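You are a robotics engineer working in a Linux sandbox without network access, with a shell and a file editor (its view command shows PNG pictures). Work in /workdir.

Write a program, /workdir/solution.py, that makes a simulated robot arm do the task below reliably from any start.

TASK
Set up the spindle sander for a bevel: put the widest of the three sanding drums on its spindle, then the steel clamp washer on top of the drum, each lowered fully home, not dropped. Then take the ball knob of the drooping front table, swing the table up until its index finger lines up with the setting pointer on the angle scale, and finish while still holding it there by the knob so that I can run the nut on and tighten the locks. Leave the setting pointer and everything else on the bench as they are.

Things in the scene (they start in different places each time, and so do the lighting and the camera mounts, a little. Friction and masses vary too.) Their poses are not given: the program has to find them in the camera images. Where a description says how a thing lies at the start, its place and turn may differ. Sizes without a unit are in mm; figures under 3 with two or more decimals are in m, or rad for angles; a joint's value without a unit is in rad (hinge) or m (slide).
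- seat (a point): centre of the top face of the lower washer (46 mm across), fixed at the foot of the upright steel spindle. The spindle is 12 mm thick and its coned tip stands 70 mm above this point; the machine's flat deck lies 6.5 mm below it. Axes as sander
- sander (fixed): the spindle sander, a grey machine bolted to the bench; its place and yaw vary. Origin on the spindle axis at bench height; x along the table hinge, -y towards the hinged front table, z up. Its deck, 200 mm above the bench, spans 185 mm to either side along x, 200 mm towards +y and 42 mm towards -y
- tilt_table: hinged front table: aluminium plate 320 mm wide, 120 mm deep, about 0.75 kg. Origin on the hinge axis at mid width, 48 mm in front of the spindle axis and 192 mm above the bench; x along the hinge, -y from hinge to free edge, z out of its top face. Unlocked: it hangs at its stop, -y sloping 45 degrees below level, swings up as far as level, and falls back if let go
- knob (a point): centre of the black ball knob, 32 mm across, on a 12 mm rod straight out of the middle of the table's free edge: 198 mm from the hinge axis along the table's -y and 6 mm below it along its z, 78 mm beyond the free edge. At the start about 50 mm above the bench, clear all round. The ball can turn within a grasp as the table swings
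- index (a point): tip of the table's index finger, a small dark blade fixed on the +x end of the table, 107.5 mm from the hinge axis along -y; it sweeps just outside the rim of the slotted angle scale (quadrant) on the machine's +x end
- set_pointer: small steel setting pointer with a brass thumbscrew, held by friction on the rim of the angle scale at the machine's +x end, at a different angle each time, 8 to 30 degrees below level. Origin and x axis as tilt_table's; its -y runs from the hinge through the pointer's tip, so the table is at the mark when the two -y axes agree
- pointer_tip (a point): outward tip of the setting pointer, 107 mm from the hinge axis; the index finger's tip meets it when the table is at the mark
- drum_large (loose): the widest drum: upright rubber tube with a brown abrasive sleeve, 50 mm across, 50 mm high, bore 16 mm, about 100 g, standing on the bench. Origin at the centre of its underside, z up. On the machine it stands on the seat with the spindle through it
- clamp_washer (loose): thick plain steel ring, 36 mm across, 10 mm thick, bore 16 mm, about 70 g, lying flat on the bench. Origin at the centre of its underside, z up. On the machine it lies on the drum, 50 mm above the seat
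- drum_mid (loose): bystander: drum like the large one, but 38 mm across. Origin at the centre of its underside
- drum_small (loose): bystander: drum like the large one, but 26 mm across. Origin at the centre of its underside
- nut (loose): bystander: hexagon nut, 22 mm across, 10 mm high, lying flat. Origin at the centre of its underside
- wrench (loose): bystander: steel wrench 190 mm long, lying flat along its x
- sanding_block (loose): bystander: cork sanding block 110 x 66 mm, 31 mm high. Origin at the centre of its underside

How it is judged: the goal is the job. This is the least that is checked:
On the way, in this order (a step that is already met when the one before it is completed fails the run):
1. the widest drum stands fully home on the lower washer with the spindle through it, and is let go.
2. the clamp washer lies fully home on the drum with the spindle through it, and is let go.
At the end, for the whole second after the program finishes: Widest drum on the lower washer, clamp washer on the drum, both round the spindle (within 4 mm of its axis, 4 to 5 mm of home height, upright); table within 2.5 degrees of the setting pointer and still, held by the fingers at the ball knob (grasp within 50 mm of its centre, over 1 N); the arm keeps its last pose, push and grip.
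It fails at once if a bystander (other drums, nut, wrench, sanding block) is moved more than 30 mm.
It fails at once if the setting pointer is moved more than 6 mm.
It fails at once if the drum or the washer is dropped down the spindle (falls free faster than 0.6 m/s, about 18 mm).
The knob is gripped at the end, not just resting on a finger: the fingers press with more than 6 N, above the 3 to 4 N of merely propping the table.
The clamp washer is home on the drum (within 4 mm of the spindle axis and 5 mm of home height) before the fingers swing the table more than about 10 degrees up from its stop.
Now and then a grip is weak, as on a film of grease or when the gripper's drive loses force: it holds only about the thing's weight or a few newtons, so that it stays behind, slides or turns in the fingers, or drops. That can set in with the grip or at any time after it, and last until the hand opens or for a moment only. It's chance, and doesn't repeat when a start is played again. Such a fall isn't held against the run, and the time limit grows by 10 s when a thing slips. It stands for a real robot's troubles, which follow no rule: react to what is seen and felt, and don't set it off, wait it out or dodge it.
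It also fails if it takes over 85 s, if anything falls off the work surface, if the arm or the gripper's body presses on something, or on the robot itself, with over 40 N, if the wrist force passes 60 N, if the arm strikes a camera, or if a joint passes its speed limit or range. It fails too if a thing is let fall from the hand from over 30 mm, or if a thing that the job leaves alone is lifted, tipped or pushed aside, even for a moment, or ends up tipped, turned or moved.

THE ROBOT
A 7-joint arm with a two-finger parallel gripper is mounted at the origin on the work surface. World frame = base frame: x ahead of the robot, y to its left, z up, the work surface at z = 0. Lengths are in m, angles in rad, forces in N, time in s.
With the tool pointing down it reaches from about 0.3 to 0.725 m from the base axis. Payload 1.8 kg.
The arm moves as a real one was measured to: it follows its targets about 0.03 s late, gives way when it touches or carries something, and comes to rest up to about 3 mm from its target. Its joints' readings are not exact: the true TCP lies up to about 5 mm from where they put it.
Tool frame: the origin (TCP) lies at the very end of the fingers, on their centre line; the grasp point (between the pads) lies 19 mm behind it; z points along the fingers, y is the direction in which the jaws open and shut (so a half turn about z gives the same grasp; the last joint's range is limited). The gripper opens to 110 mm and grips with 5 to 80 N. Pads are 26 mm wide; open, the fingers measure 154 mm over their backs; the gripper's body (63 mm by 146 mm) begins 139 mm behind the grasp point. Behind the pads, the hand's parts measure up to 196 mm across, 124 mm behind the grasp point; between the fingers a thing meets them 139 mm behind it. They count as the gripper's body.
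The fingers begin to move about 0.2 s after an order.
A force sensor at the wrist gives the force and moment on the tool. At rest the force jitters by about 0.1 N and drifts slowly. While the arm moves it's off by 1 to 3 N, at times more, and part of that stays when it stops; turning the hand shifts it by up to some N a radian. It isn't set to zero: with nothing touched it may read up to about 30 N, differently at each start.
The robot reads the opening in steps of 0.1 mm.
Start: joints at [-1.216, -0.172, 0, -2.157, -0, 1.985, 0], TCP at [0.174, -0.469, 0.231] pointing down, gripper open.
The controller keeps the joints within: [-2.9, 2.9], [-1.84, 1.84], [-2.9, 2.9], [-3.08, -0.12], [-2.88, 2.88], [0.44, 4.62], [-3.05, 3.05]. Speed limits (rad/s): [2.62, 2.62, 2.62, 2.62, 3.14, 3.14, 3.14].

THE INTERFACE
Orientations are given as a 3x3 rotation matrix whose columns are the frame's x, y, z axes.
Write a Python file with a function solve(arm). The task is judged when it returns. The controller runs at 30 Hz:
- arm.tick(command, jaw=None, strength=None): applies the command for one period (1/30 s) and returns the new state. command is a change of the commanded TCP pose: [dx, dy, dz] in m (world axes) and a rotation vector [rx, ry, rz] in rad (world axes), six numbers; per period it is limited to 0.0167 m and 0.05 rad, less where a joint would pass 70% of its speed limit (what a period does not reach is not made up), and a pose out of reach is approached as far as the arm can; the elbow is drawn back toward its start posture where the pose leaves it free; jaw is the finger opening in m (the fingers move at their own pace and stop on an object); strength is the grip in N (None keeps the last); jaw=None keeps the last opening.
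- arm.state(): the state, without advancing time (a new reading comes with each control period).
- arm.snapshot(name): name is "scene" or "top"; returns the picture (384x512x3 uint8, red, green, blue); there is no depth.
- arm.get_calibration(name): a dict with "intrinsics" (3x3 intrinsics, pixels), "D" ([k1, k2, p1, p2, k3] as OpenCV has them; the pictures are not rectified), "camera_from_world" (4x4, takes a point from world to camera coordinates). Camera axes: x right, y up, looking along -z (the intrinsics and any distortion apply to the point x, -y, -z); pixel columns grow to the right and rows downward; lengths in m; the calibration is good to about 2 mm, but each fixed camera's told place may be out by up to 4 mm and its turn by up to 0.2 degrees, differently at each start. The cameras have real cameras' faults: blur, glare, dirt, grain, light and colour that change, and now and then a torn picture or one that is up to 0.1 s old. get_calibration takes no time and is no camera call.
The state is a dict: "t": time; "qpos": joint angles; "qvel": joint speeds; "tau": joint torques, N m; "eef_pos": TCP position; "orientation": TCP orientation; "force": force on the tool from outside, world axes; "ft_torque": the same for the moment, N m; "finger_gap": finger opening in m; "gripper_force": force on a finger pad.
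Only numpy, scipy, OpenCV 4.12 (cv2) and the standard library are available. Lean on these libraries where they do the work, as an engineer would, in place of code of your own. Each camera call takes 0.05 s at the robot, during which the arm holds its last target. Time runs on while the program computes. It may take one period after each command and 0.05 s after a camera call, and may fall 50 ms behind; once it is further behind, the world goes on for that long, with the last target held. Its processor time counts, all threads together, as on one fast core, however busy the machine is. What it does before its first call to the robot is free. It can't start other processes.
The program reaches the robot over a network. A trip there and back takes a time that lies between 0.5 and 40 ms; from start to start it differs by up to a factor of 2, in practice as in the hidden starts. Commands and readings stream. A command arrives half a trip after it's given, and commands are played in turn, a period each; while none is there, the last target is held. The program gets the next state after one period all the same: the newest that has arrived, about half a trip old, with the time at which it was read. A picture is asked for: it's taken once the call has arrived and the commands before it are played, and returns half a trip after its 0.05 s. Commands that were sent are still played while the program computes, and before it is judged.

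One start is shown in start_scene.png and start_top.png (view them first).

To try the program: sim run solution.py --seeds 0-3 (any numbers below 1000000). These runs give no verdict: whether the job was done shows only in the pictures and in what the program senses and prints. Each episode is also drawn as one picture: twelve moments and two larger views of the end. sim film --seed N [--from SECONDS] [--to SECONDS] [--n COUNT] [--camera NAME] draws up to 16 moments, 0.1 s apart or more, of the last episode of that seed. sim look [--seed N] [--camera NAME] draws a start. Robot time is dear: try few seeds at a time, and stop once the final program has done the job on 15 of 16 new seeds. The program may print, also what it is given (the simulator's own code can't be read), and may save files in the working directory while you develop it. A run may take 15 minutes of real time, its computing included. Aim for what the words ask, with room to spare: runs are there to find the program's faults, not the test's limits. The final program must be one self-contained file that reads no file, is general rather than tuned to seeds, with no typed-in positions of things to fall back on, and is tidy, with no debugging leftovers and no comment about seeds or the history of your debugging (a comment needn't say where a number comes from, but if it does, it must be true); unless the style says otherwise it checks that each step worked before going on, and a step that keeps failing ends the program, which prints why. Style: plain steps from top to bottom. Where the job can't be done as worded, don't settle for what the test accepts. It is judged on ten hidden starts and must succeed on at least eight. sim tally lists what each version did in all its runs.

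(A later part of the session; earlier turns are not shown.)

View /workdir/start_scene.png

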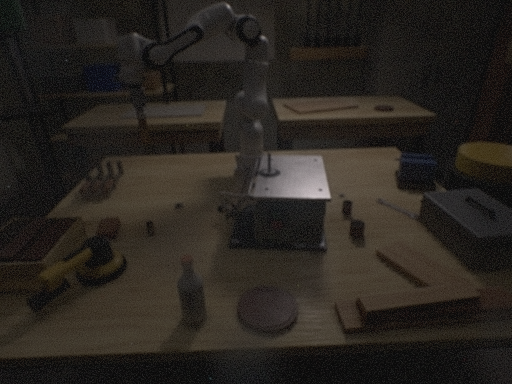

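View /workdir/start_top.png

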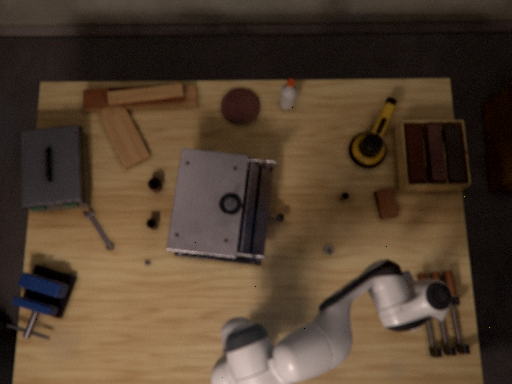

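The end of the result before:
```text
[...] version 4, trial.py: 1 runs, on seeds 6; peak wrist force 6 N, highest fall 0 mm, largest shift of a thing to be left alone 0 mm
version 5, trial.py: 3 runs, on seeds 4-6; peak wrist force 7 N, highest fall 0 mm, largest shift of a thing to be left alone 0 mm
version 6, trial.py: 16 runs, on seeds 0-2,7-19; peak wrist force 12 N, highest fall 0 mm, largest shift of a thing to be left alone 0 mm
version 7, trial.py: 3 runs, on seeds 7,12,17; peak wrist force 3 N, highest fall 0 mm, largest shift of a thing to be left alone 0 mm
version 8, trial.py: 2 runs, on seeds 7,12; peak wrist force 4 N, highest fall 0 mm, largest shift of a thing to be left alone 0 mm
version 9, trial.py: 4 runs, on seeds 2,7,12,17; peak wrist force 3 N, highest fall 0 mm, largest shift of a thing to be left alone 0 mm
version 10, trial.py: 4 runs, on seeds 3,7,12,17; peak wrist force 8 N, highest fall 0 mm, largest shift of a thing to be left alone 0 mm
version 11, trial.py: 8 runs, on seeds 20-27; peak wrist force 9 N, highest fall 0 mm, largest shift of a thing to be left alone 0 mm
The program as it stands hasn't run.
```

```bash
cd /workdir/dev; cat lg.py; grep -A22 "^seed 2[13]:" ../all.log | tail -60 | cut -c1-220; cat ev.py cur.py
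```

```text
import pickle,sys,numpy as np
np.set_printoptions(precision=1,suppress=True,linewidth=200)
d=pickle.load(open(f'/workdir/data/r{sys.argv[1]}.pkl','rb'));a,b=map(float,sys.argv[2:4]);n=int(sys.argv[4]) if len(sys.argv)>4 else 1
p=d['log'][0][3]['eef_pos'].copy();f0=None
for i,(c,j,st,s) in enumerate(d['log']):
    p+=c[:3]
    if a<=s['t']<=b:
        if f0 is None:f0=s['force'];m0=s['ft_torque']
        if i%n==0:print('%.2f'%s['t'],s['eef_pos']*1e3,(p-s['eef_pos'])*1e3,s['force']-f0,(s['ft_torque']-m0)*100,'%.1f %.1f'%(s['finger_gap']*1e3,s['gripper_force']),j and round(j*1e3),st)
seed 21: ran (71.48 s, 1.12 s of it while the program computed)
  peaks (forces smoothed over 0.04 s; joint_speed as a share of its limit): {'wrist_N': 8.64, 'joint_speed': 0.61}
  printed:
    offset [-0.00327744 -0.00903077]
    pick drum [ 0.57884224 -0.34051269  0.015     ] 1.2566370614359172 0.03855900220787639 0.016810204401365603 9.8583
    press True [-0.6  0.4 -0.4] [-1.6  0.6  6.3] 21.7333
    pick washer [0.51017477 0.49004179 0.002     ] 1.2566370614359172 0.31405452764826813 0.024955667820767594 23.6
    fitting the washer: the grip did not tighten
    pick washer [0.50846766 0.49075791 0.002     ] -1.3962634015954636 0.29672921042372546 0.025926293037509554 37.6
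    press True [-0.1 -0.1 -1. ] [-1.7  0.3  5.8] 53.75
    knob -0.006468502723456874 55.6167
    level [-1.5 -0.3  0.3]
    mark [27.63  3.39] 63.75
    seen 28.63 30.044772145338356 [-0.1  0.   3.7]
    Done: the table is held at the pointer, 27.6 degrees below level.
    KEY 61161
seed 22: ran (62.06 s, 0.92 s of it while the program computed)
  peaks (forces smoothed over 0.04 s; joint_speed as a share of its limit): {'wrist_N': 8.43, 'joint_speed': 0.54}
  printed:
    offset [ 0.00209458 -0.00194021]
    pick drum [ 0.44789551 -0.29983054  0.015     ] 0.3490658503988659 0.041261559991334226 0.02200991154295824 10.8417
    press True [ 1.8  0.2 -0.6] [-0.2  0.2  6. ] 23.3583
    pick washer [ 0.52654045 -0.35245825  0.002     ] 0.3490658503988659 0.0680371361642855 0.06602303112345534 25.225
--
seed 23: ran (72.75 s, 1.12 s of it while the program computed)
  peaks (forces smoothed over 0.04 s; joint_speed as a share of its limit): {'wrist_N': 8.08, 'joint_speed': 0.67}
  printed:
    offset [ 0.00134076 -0.00199643]
    pick drum [ 0.60410264 -0.37756242  0.015     ] -0.34906585039886595 0.133426765067206 0.02501887563555326 10.525
    press True [ 0.3 -0.2 -0.5] [-1.6 -0.2  6. ] 23.6167
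    pick washer [0.44107582 0.26538665 0.002     ] -1.6755160819145563 0.016312208071819517 -0.0139919434051063 25.4833
    fitting the washer: it slipped out of the fingers
    pick washer [0.44190921 0.26518774 0.002     ] -1.6755160819145563 0.01620149680317704 -0.013976751633778076 37.2
    press True [-1.7 -0.6 -2.3] [-1.3 -0.2  5.9] 49.7917
    knob -0.013963713767512917 51.825
    level [-0.7  0.8 -0.7]
    mark [29.59  0.84] 59.0917
    seen None 30.0479888333939 [-0.4  0.1  3.5]
    Done: the table is held at the pointer, 29.6 degrees below level.
    KEY 11167
seed 24: ran (58.9 s, 0.82 s of it while the program computed)
  peaks (forces smoothed over 0.04 s; joint_speed as a share of its limit): {'wrist_N': 7.41, 'joint_speed': 0.44}
  printed:
    offset [ 0.00601034 -0.00978456]
    pick drum [0.46502912 0.43338429 0.015     ] 1.2566370614359172 0.1891543408805902 0.022042477497117338 13.3333
    press True [-0.8 -1.5 -0.6] [-1.5 -0.8  6.2] 27.8583
    pick washer [ 0.40493035 -0.3254257   0.002     ] 1.6057029118347832 0.04836095808598471 0.024906703683842575 29.725
from dv import *
import re,os
def info(k):
    d=pickle.load(open(f'/workdir/data/r{k}.pkl','rb'));top,sc=Camera(A(d),'top'),Camera(A(d),'scene')
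    im=lambda p:(p[3]/np.float32(p[2])).astype(np.float32)
    S=[p for p in d['pics'] if p[0]=='scene'];lv=[p for p in S if p[2]>=40][-1]
    seen=find_sander(top,im(d['pics'][0]))
    blk=[b for b in re.split(r'(?m)^(?=seed \d+:)',open('/workdir/all.log').read()) if b.startswith(f'seed {k}:') and 'offset' in b][-1]
    q=seen+[*map(float,re.search(r'offset \[(.*?)\]',blk)[1].split()),0]
    aim_at_sander(sc,im(S[0]),q)
    m=re.findall(r'mark \[ *([\d.]+) +([\d.]+)',blk)
    return dict(d=d,top=top,sc=sc,q=q,seen=seen,start=im(S[0]),level=im(lv),end=im(S[-1]),toppic=im(d['pics'][0]),tl=lv[1]['t'],mark=[float(x) for x in m[-1]] if m else [0,0])
def view(k,e,keys=('level','end')):
    o=[];h=.0004
    for key in keys:
        R=rect(e['sc'],e[key],e['q'],h=h,y=(-.14,-.055),z=(-.015,.09));th=np.radians(e['mark'][0])
        if key=='level':
            c=unplace(e['q'],e['sc'].position)-[.175,-.14,.16];y=.0972*np.cos(th)+.0165*c[1]/c[0];z=.0972*np.sin(th)+.0165*c[2]/c[0]
            cv2.circle(R,(int((.14-y)/h),int((z+.015)/h)),int(.007/h),(0,255,0));cv2.putText(R,'%s %.1f %.1f'%(k,*e['mark']),(3,255),0,.6,(255,255,255),2)
        o.append(R)
    return o
if __name__=='__main__':
    save('A',mont(sum([view(k,info(k)) for k in sys.argv[1:]],[]),8))
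from dv import *
L=pickle.load(open('L.pkl','rb'));ang=np.arange(6,32.6,.5)
def views(d):
    f=lambda a:a.astype(np.float32)
    sc=Camera(A(d),'scene');aim_at_sander(sc,f(d['start']),d['q']);v=ScaleView(sc,f(d['level']),d['q'],d.get('drums',[]))
    cal=pickle.loads(pickle.dumps(d['cal']));K=cal['scene']['intrinsics'];K[:2]*=600/512*.98;K[:2,2]=[299.5,224.5];cal['scene']['D']*=0
    fc=Camera(A(dict(cal=cal)),'scene');aim_at_sander(fc,f(d['film']),d['q']);w=ScaleView(fc,f(d['film']),d['q'],d.get('drums',[]));w.BLUR=1.6
    return v,w
if __name__=='__main__':
  out=[];R={}
  for k in sorted(L):
    v,w=views(L[k]);c=[np.log([x.misfit(a) for a in np.radians(ang)]) for x in (v,w)];R[k]=c
    I=np.full((200,300,3),255,np.uint8)
    for cc,th in zip(c,(2,1)):
        for j,col in enumerate(((0,0,0),(255,0,0),(0,180,0))):
            y=cc[:,j]-cc[:,j].min();cv2.polylines(I,[np.c_[(ang-5)*10.5,190-y*150].astype(np.int32)],False,col,th)
    for a in range(10,31,5):cv2.line(I,(int((a-5)*10.5),190),(int((a-5)*10.5),199),(0,0,255))
    cv2.putText(I,str(k),(3,20),0,.6,(0,0,255),2);I[:,-1]=0;out.append(I)
  pickle.dump(R,open('R.pkl','wb'));save('A',mont(out,6))
```

```bash
cd /workdir/dev; echo 21; python3 lg.py 21 29 33.5 3; echo 23; python3 lg.py 23 30.8 34 2; echo 25 timeline; python3 lg.py 25 0 60 20 | cut -c1-40
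```

```text
21
29.03 [509.5 489.4  14.3] [0.1 2.2 1. ] [-0.2 -0.3  0.5] [-0.1  0.4 -0.4] 53.9 0.0 None None
29.13 [509.7 489.7  15. ] [-0.1  1.9  0.3] [-0.2 -0.   1.3] [ 2.1 -1.1 -1.1] 53.9 0.0 None None
29.23 [509.7 489.7  15.2] [-0.1  1.9 -1.2] [-0.3 -0.2  1.4] [-0.3  0.8 -0.8] 53.9 0.0 None None
29.33 [509.4 489.2  14. ] [ 0.2  2.4 -2. ] [-0.8 -0.1  1.8] [-2.   1.4 -0.4] 53.9 0.0 None None
29.43 [509.3 489.2  11.5] [ 0.3  2.3 -1.5] [ 0.1 -0.5  1. ] [ 0.3 -0.1  0.3] 53.9 0.0 None None
29.53 [509.4 489.3   9. ] [ 0.2  2.3 -1. ] [-0.3 -0.1  1.1] [ 0.1 -0.5 -0.6] 53.9 0.0 None None
29.63 [509.4 489.3   7.1] [ 0.1  2.3 -1.1] [-0.2 -0.3  1.5] [ 0.5 -0.1 -1.4] 53.9 0.0 None None
29.73 [509.4 489.3   5.4] [ 0.2  2.3 -1.4] [-0.2 -0.5  1. ] [ 0.4 -0.5 -0.8] 53.9 0.0 None None
29.83 [509.3 489.3   3.4] [ 0.2  2.3 -1.4] [-0.4 -0.1  1.5] [ 0.5 -0.  -0.3] 53.9 0.0 None None
29.93 [509.4 489.3   1.2] [ 0.2  2.2 -1.3] [-0.2 -0.3  1.3] [-0.4  0.2 -1.9] 53.9 0.0 None None
30.03 [509.5 489.4   0.1] [ 0.1  2.1 -1.4] [-1.8 -1.3  5.7] [-45.8  41.8  -2.3] 53.9 2.2 None None
30.13 [509.5 489.4   0.2] [ 0.1  2.1 -1.5] [-1.  -0.8  3.9] [-23.5  21.3  -3.9] 53.9 1.3 None None
30.23 [509.5 489.5   0.3] [ 0.1  2.1 -0.3] [-1.  -0.5  3.2] [-22.9  18.5  -3.9] 53.9 1.1 None None
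30.33 [509.9 489.8   1.3] [-0.3  1.8  1.2] [ 0.  -0.   0.7] [ 1.9 -1.9 -1.5] 53.9 0.0 None None
30.43 [510.3 490.3   2.6] [-0.7  1.3 -0.1] [-0.3 -0.1  1.5] [ 0.1 -1.  -0.5] 53.9 0.0 50 10
30.53 [510.2 490.2   2.7] [-0.7  1.3 -0.2] [-0.3 -0.5  1.1] [-2.6  2.7 -0.6] 53.9 0.0 43 10
30.63 [510.2 490.2   2.6] [-0.7  1.4 -0.1] [-0.4 -0.3  1.1] [ 0.3 -0.6 -1.3] 51.2 0.0 37 10
30.73 [510.2 490.2   2.6] [-0.6  1.4 -0.1] [-0.3 -0.1  1. ] [ 0.1  0.3 -0.9] 45.1 0.0 30 10
30.83 [510.3 490.1   2.6] [-0.7  1.5 -0.1] [-0.1 -0.1  1.2] [ -2.1 -11.4  -0.5] 38.7 0.2 None None
30.93 [510.3 490.1   2.6] [-0.7  1.5 -0.1] [-0.3 -0.4  1.1] [-4.  -1.3  0.8] 33.3 10.0 None None
31.03 [510.3 490.1   2.5] [-0.7  1.5 -0. ] [-0.3 -0.3  1.6] [-1.3 -2.3 -0.9] 33.3 10.0 None None
31.13 [510.2 490.1   2.5] [-0.6  1.4 -0. ] [-0.2 -0.2  1.2] [ 0.1 -3.1 -0.4] 32.9 4.8 None None
31.23 [510.2 490.1   2.5] [-0.6  1.5 -0. ] [-0.2 -0.2  1.3] [ 1.  -2.8 -0.4] 32.9 4.6 0.0 30
31.33 [510.2 490.1   2.5] [-0.6  1.5  0. ] [-0.2 -0.2  1.5] [ 1.7 -2.4 -1.2] 32.9 4.6 None None
31.43 [510.2 490.1   2.5] [-0.6  1.5  0. ] [-0.2 -0.3  1.4] [ 1.6 -3.5 -0.6] 32.9 4.6 None None
31.53 [510.2 490.1   2.5] [-0.6  1.5  0. ] [-0.2 -0.3  1.4] [ 1.8 -2.6  0.3] 32.9 4.6 None None
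31.63 [510.2 490.1   2.4] [-0.6  1.5  0.1] [-0.1 -0.3  1.4] [ 1.3 -4.1 -0.8] 32.9 4.6 None None
31.73 [510.2 490.    2.4] [-0.6  1.5  0.1] [-0.2 -0.2  1.6] [ 1.  -2.9 -0.6] 33.1 4.6 None None
31.83 [510.2 490.1   2.4] [-0.6  1.5  0.1] [-0.2 -0.3  1.4] [ 1.4 -3.9 -0.4] 33.1 4.6 None None
31.93 [510.2 490.    2.4] [-0.6  1.6  0.1] [-0.2 -0.3  1.4] [ 1.6 -4.1 -0. ] 33.1 4.6 None None
32.03 [510.2 490.    2.4] [-0.6  1.5  0.1] [-0.2 -0.3  1.4] [ 1.2 -3.7 -0.8] 33.1 4.6 None None
32.13 [510.2 490.1   2.4] [-0.6  1.5  0.1] [-0.2 -0.2  1.5] [ 1.3 -3.7 -0.5] 33.1 4.6 None None
32.23 [510.2 490.1   2.4] [-0.6  1.5  0.1] [-0.2 -0.3  1.5] [ 1.6 -3.1  0. ] 33.1 4.6 None None
32.33 [510.2 490.1   2.4] [-0.6  1.5  0.1] [-0.4 -0.1  1.5] [ 2.3 -4.2  0.3] 33.1 4.6 None None
32.43 [510.2 490.1   2.4] [-0.6  1.5  0.1] [-0.3 -0.1  1.5] [ 2.1 -4.5 -0.7] 33.1 4.6 None None
32.53 [510.2 490.    2.4] [-0.6  1.5  0.1] [-0.4 -0.2  1.2] [ 1.8 -1.4 -1.4] 46.3 0.0 None None
32.63 [510.1 490.1   2.4] [-0.5  1.5  0.1] [-0.3 -0.2  1.1] [ 0.6 -1.1 -1.5] 48.7 0.0 None None
32.73 [510.1 490.1   2.4] [-0.5  1.5  0.1] [-0.3 -0.3  1.2] [ 0.5  0.1 -1.2] 49.0 0.0 None None
32.83 [510.4 490.3   3.4] [-0.8  1.3  5. ] [-0.3 -0.5 -0.5] [ 0.9  1.1 -0.9] 49.0 0.0 None None
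32.93 [511.2 490.8  13.7] [-1.6  0.8 12.1] [-0.4 -0.3 -2.6] [ 1.8  0.2 -0.3] 49.0 0.0 None None
33.03 [511.7 491.3  40.3] [-2.2  0.3 13. ] [ 2.   0.6 -1. ] [ 5.  -3.1 -0.7] 49.0 0.0 None None
33.13 [511.6 491.2  78.5] [-2.   0.4 10.7] [-0.6  0.3  2. ] [ 5.2 -3.1 -1.4] 49.0 0.0 None None
33.23 [511.  490.6 120.1] [-1.4  1.  10.4] [-0.2  0.2  0.1] [ 3.3 -0.7 -1.6] 49.0 0.0 None None
33.33 [510.8 490.3 163.3] [-1.2  1.2 11.3] [-1.1  0.4  0.8] [ 4.1 -2.1 -2.4] 49.0 0.0 None None
33.43 [510.6 490.1 207.7] [-1.   1.5 10.4] [-0.5 -0.9  0. ] [ 3.5 -2.2 -2. ] 49.0 0.0 None None
23
30.80 [440.2 265.8  12. ] [-0.   1.4 -2.4] [0. 0. 0.] [0. 0. 0.] 53.9 0.0 None None
30.87 [440.3 265.9  10.2] [-0.1  1.4 -2. ] [ 0.2  0.3 -0.7] [-0.5 -0.3 -0. ] 53.9 0.0 None None
30.93 [440.4 265.9   8.5] [-0.2  1.4 -1.6] [ 0.5 -0.  -0.5] [ 0.4 -0.9  0.2] 53.9 0.0 None None
31.00 [440.4 265.9   7.2] [-0.2  1.4 -1.6] [ 0.3 -0.2 -0.8] [-0.3 -0.5 -0.1] 53.9 0.0 None None
31.07 [440.4 265.8   6.1] [-0.3  1.4 -1.8] [ 0.3  0.1 -0.5] [0.2 0.1 0.1] 53.9 0.0 None None
31.13 [440.4 265.8   5. ] [-0.3  1.5 -2. ] [ 0.7  0.  -0.3] [0.7 0.2 0.3] 53.9 0.0 None None
31.20 [440.4 265.8   3.7] [-0.3  1.5 -2.1] [ 0.5  0.3 -0.2] [-0.3  1.6  0. ] 53.9 0.0 None None
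31.27 [440.4 265.7   2.2] [-0.3  1.5 -2. ] [ 0.2  0.5 -0.6] [-0.   0.1 -0.2] 53.9 0.0 None None
31.33 [440.5 265.7   0.8] [-0.3  1.5 -1.9] [ 0.4 -0.  -0.6] [1.1 0.  0.6] 53.9 0.0 None None
31.40 [440.6 265.8  -0.4] [-0.4  1.5 -2. ] [-1.1 -0.3  5. ] [-22.8  43.4  -0.5] 53.9 3.1 None None
31.47 [440.7 265.8  -0.3] [-0.6  1.4 -2.1] [-1.7 -1.   4. ] [-41.6  67.5  -2. ] 53.9 2.1 None None
31.53 [440.7 265.8  -0.4] [-0.5  1.5 -2. ] [-1.4 -0.5  4.1] [-25.2  61.5  -1.6] 53.9 2.3 None None
31.60 [440.7 265.8  -0.4] [-0.5  1.5 -1.7] [-1.3 -0.6  4.2] [-28.6  57.3  -1.3] 53.9 2.4 None None
31.67 [440.8 265.9  -0.1] [-0.7  1.4 -0.2] [-0.9 -0.7  1.3] [-22.2  45.3  -1.5] 53.9 1.0 None None
31.73 [441.2 266.    0.5] [-1.   1.3  0.4] [ 0.5 -0.2 -1. ] [ 0.1  1.4 -1.1] 53.9 0.0 None None
31.80 [441.6 266.1   1. ] [-1.4  1.2 -0.2] [ 0.4 -0.1 -0.4] [ 0.4 -1.3 -0.3] 53.9 0.0 52 10
31.87 [441.7 266.1   1.2] [-1.5  1.2 -0.4] [ 0.6  0.  -0.4] [ 0.7  0.2 -1.3] 53.9 0.0 47 10
31.93 [441.6 266.1   1.2] [-1.5  1.1 -0.3] [ 0.5 -0.  -0.5] [ 0.5 -0.6 -0.7] 53.9 0.0 43 10
32.00 [441.6 266.2   1.2] [-1.4  1.1 -0.3] [ 0.5  0.  -0.3] [ 1.3 -0.6  0.2] 52.9 0.0 39 10
32.07 [441.6 266.2   1.2] [-1.4  1.1 -0.3] [ 0.5 -0.  -0.6] [ 0.8  0.8 -0.4] 49.3 0.0 34 10
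32.13 [441.6 266.1   1.2] [-1.4  1.1 -0.3] [ 0.5  0.1 -0.4] [ 0.5  1.9 -0.9] 45.1 0.0 30 10
32.20 [441.6 266.1   1.2] [-1.4  1.2 -0.3] [ 0.5  0.1 -0.5] [ 0.5  1.6 -1. ] 40.9 0.0 None None
32.27 [441.6 266.1   1.1] [-1.4  1.1 -0.3] [ 0.4  0.1 -0.7] [ 0.7  1.8 -0.8] 36.5 0.0 None None
32.33 [441.6 266.1   1.1] [-1.4  1.1 -0.3] [ 0.5 -0.1 -0.3] [ 0.2  0.1 -0.3] 33.2 10.0 None None
32.40 [441.6 266.1   1.1] [-1.4  1.2 -0.2] [ 0.6  0.  -0.2] [ 0.6  0.5 -0.2] 33.2 10.0 None None
32.47 [441.6 266.1   1.1] [-1.4  1.1 -0.3] [0.6 0.  0.1] [ 0.1 -0.5 -0.5] 33.2 10.0 None None
32.53 [441.6 266.1   1.1] [-1.4  1.1 -0.3] [ 0.2 -0.1  0.1] [-1.4  5.8 -0.3] 31.9 30.0 None None
32.60 [441.6 266.2   1.3] [-1.5  1.1  2.2] [ 0.3 -0.  -1.9] [ 0.2  0.2 -0.5] 31.9 30.0 None None
32.67 [441.8 266.2   3.7] [-1.6  1.   7.7] [-0.2  0.1 -2.9] [ 2.   1.5 -0.3] 32.2 7.7 None None
32.73 [442.3 266.3  11.9] [-2.1  0.9 12.3] [ 0.4  1.3 -2.8] [ 0.1  3.5 -0.2] 24.8 0.0 None None
32.80 [443.  266.6  27.3] [-2.9  0.7  5.1] [0.3 0.2 0.8] [ 0.4 -1.5  0.3] 6.1 0.0 28 None
32.87 [442.9 266.5  40.7] [-2.7  0.7 -8.3] [ 0.8 -0.5  4.7] [ 2.7 -5.2  0.1] 1.4 0.0 None None
32.93 [441.4 266.   42.8] [ -1.2   1.3 -10.4] [ 0.8 -0.4  2.8] [ 5.6 -6.1  0.2] 0.4 0.0 None None
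33.00 [439.4 265.1  36.8] [ 0.8  2.2 -4.4] [ 0.2 -0.   0.3] [-2.6 11.1 -0.1] 5.2 0.0 None None
33.07 [439.5 265.   30.7] [0.7 2.3 1.7] [ 0.4  0.1 -2. ] [1.5 1.1 0.1] 21.6 0.0 None None
33.13 [440.7 265.4  29.1] [-0.5  1.9  3.2] [-0.1 -0.8 -2.1] [ 0.5 -1.   0.1] 26.7 0.0 None None
33.20 [441.8 265.8  30.9] [-1.6  1.4  1.4] [ 0.3 -0.3 -1.2] [ 0.1 -2.   0. ] 28.0 0.0 None None
33.27 [442.2 266.2  33. ] [-2.   1.  -0.6] [ 0.6 -0.2  0.3] [ 1.9 -2.4 -0.3] 28.3 0.0 None None
33.33 [441.7 266.2  33.9] [-1.5  1.1  1.3] [ 0.5 -0.1 -1.2] [ 0.5  2.9 -0.3] 28.3 0.0 None None
33.40 [441.5 266.1  36.3] [-1.4  1.2  7.4] [-0.2  0.7 -3.5] [0.7 4.9 1.3] 28.3 0.0 None None
33.47 [442.4 266.3  44.8] [-2.2  1.  12.8] [ 1.4  1.4 -3.5] [ 0.8  0.4 -0.3] 28.3 0.0 None None
33.53 [443.6 266.7  61.6] [-3.4  0.6 14.5] [ 2.1  1.  -3.3] [ 3.3 -3.6  0.2] 28.3 0.0 None None
33.60 [444.2 266.9  85.4] [-4.   0.4 13.2] [ 1.5  2.  -1.5] [ 3.6 -5.8  0.8] 28.3 0.0 None None
33.67 [443.8 266.8 113.2] [-3.7  0.5 11.3] [-0.8  2.5 -3.2] [ 2.8 -2.6  0.1] 28.3 0.0 None None
33.73 [443.1 266.5 142. ] [-2.9  0.8 10.4] [ 0.6  1.9 -1.7] [1.3 1.5 1.4] 28.3 0.0 None None
33.80 [442.5 266.3 171. ] [-2.3  1.  10.6] [-1.  -0.5 -1.7] [ 1.7  3.5 -0. ] 28.3 0.0 None None
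33.87 [442.5 266.1 199.9] [-2.3  1.1 10.8] [ 0.7 -1.6 -1.2] [ 1.4  1.6 -0.5] 28.3 0.0 None None
33.93 [442.6 266.1 228.5] [-2.4  1.2 10.1] [1.6 3.7 0.9] [ 2.4 -0.2 -1. ] 28.3 0.0 None None
34.00 [442.5 266.  256.1] [-2.3  1.2  8.4] [ 0.1  0.6 -0.7] [ 1.4  1.1 -0.6] 28.3 0.0 None None
25 timeline
2.01 [ 173.4 -467.9  230.4] [0.  0.  0.8
2.67 [ 173.4 -467.7  333.4] [ 0.8  1.1 -
3.34 [ 252.8 -336.3  332.6] [ 4.4 11.6 -
4.01 [393.6 -88.4 331.3] [6.6 8.  0.2] [
4.67 [464.9  30.4 331. ] [-0.4 -0.9  0.1
5.34 [464.2  28.9 245.2] [0.3 0.6 1.3] [
6.01 [469.3  31.1 246.8] [ 1.7  0.7 -0.3
6.67 [488.2  37.9 246.7] [ 1.6  1.  -0.1
7.34 [466.4  27.7 248.8] [ 3.3  3.7 -2.2
8.01 [470.   31.1 247.3] [-0.4  0.3 -0.8
8.68 [469.7  31.  247.1] [-0.1  0.4 -0.6
9.34 [469.7  30.8 247.1] [-0.4  1.6 -0.6
10.01 [463.9  47.9 246.4] [-1.5  3.1  0.
10.80 [472.4  26.8 250.1] [-0.9 -0.5  8.
11.47 [471.   11.5 330.5] [-0.4 -7.6  1.
12.13 [ 458.6 -230.   330.3] [ 2.2 -9.5 
12.80 [ 451.  -443.4  329.6] [1.6 1.4 1.
13.47 [ 450.4 -446.   174. ] [  2.1  -0.
14.13 [ 453.  -447.1   66.3] [-0.6  1.1 
14.80 [ 452.9 -446.5   65.2] [-0.6  0.9 
15.47 [ 451.6 -445.4   18.3] [ 0.4  0.1 
16.13 [ 452.2 -445.9   15. ] [-0.2  0.7 
16.80 [ 453.8 -447.1  105.3] [-1.8  1.9 
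17.47 [ 451.6 -445.2  332.4] [ 0.4 -0.1 
18.13 [ 458.4 -321.3  332.9] [-1.  11.7 
18.80 [467.5 -44.2 331.9] [ 0.9  7.4 -0.
19.47 [469.8  25.4 330.9] [1.3 1.8 0.8] 
20.13 [471.9  26.  331.8] [1.  0.8 0.3] 
20.80 [471.7  26.  305. ] [ 1.2  0.9 -1.
21.47 [471.8  26.  289.2] [ 1.1  0.9 -0.
22.13 [473.2  27.4 275.7] [-0.1 -0.3 -3.
22.80 [473.3  27.6 244.5] [ 0.2 -0.1 -2.
23.47 [473.3  27.6 223.5] [ 0.3  0.  -1.
24.13 [473.5  27.7 221.3] [0.7 0.7 0.4] 
24.80 [473.8  27.6 221.7] [0.5 0.9 0.1] 
25.47 [473.8  27.6 221.7] [0.5 0.8 0. ] 
26.13 [474.6  27.7 302.7] [-0.4  0.8  4.
26.80 [483.   90.6 332.2] [ 3.1 10.8 -0.
27.47 [525.1 348.2 329.6] [2.8 8.4 2.6] 
28.13 [542.1 438.9 318.4] [ -0.6   1.6 -
28.80 [540.9 439.2  71.8] [0.6 1.2 0.9] 
29.47 [539.7 439.1  62.9] [-0.3  1.1  0.
30.13 [539.7 438.8  60.7] [ 0.2  2.  -5.
30.80 [540.1 439.3  15.3] [-0.6  1.2 -0.
31.47 [539.6 438.9   2.7] [-0.1  1.6 -1.
32.13 [540.6 439.8   2.7] [-1.1  0.7 -0.
32.80 [540.6 439.7   2.8] [-1.1  0.8  2.
33.47 [540.7 439.5 221.8] [-1.2  1.  10.
34.13 [539.6 429.4 329.7] [-3.2 -7.6  1.
34.80 [498.  184.2 334.4] [-2.7 -8.6 -2.
35.47 [470.   24.8 331.5] [ 0.5  2.5 -2.
36.13 [470.5  25.7 288.8] [ 0.1  1.7 -0.
36.80 [471.5  26.4 287.8] [0.7 1.4 0.4] 
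37.47 [471.5  26.3 279.9] [ 0.7  1.5 -1.
38.13 [471.5  26.3 266.6] [ 0.7  1.5 -1.
38.80 [471.8  26.3 258.5] [ 0.3  1.4 -3.
39.47 [471.9  26.3 258.8] [0.5 1.5 0. ] 
40.13 [471.9  26.3 258.9] [ 0.5  1.5 -0.
40.80 [473.5  26.4 262.6] [-1.1  1.4  8.
41.47 [470.9   7.9 331.3] [-2.6 -5.2  0.
42.13 [ 442.8 -141.9  332.1] [ 0.9 -1.5 
42.80 [ 440.  -154.   202.6] [  1.9   0.
43.47 [ 442.7 -155.1   78.5] [-0.8  1.6 
44.13 [ 439.9 -154.4   64.7] [ 1.   1.  
44.80 [ 442.  -155.1   26.3] [-0.5  1.4 
45.47 [ 439.6 -154.9   25.9] [ 1.5 -1.  
46.13 [ 434.9 -182.9   59.7] [ 1.3 -2.4 
46.80 [ 430.2 -210.2  122.6] [ 1.8 -0.4 
47.47 [ 429.2 -215.4  156.4] [2.  0.6 2.
48.13 [ 429.2 -215.8  163. ] [2.1 1.  3.
51.62 [ 429.1 -215.   151.7] [ 2.4  1.4 
52.28 [ 431.1 -203.5  100.8] [2.2 0.6 1.
52.95 [ 431.2 -203.8  101.5] [2.  0.4 1.
53.62 [ 431.1 -204.1  102.2] [2.  0.4 2.
```

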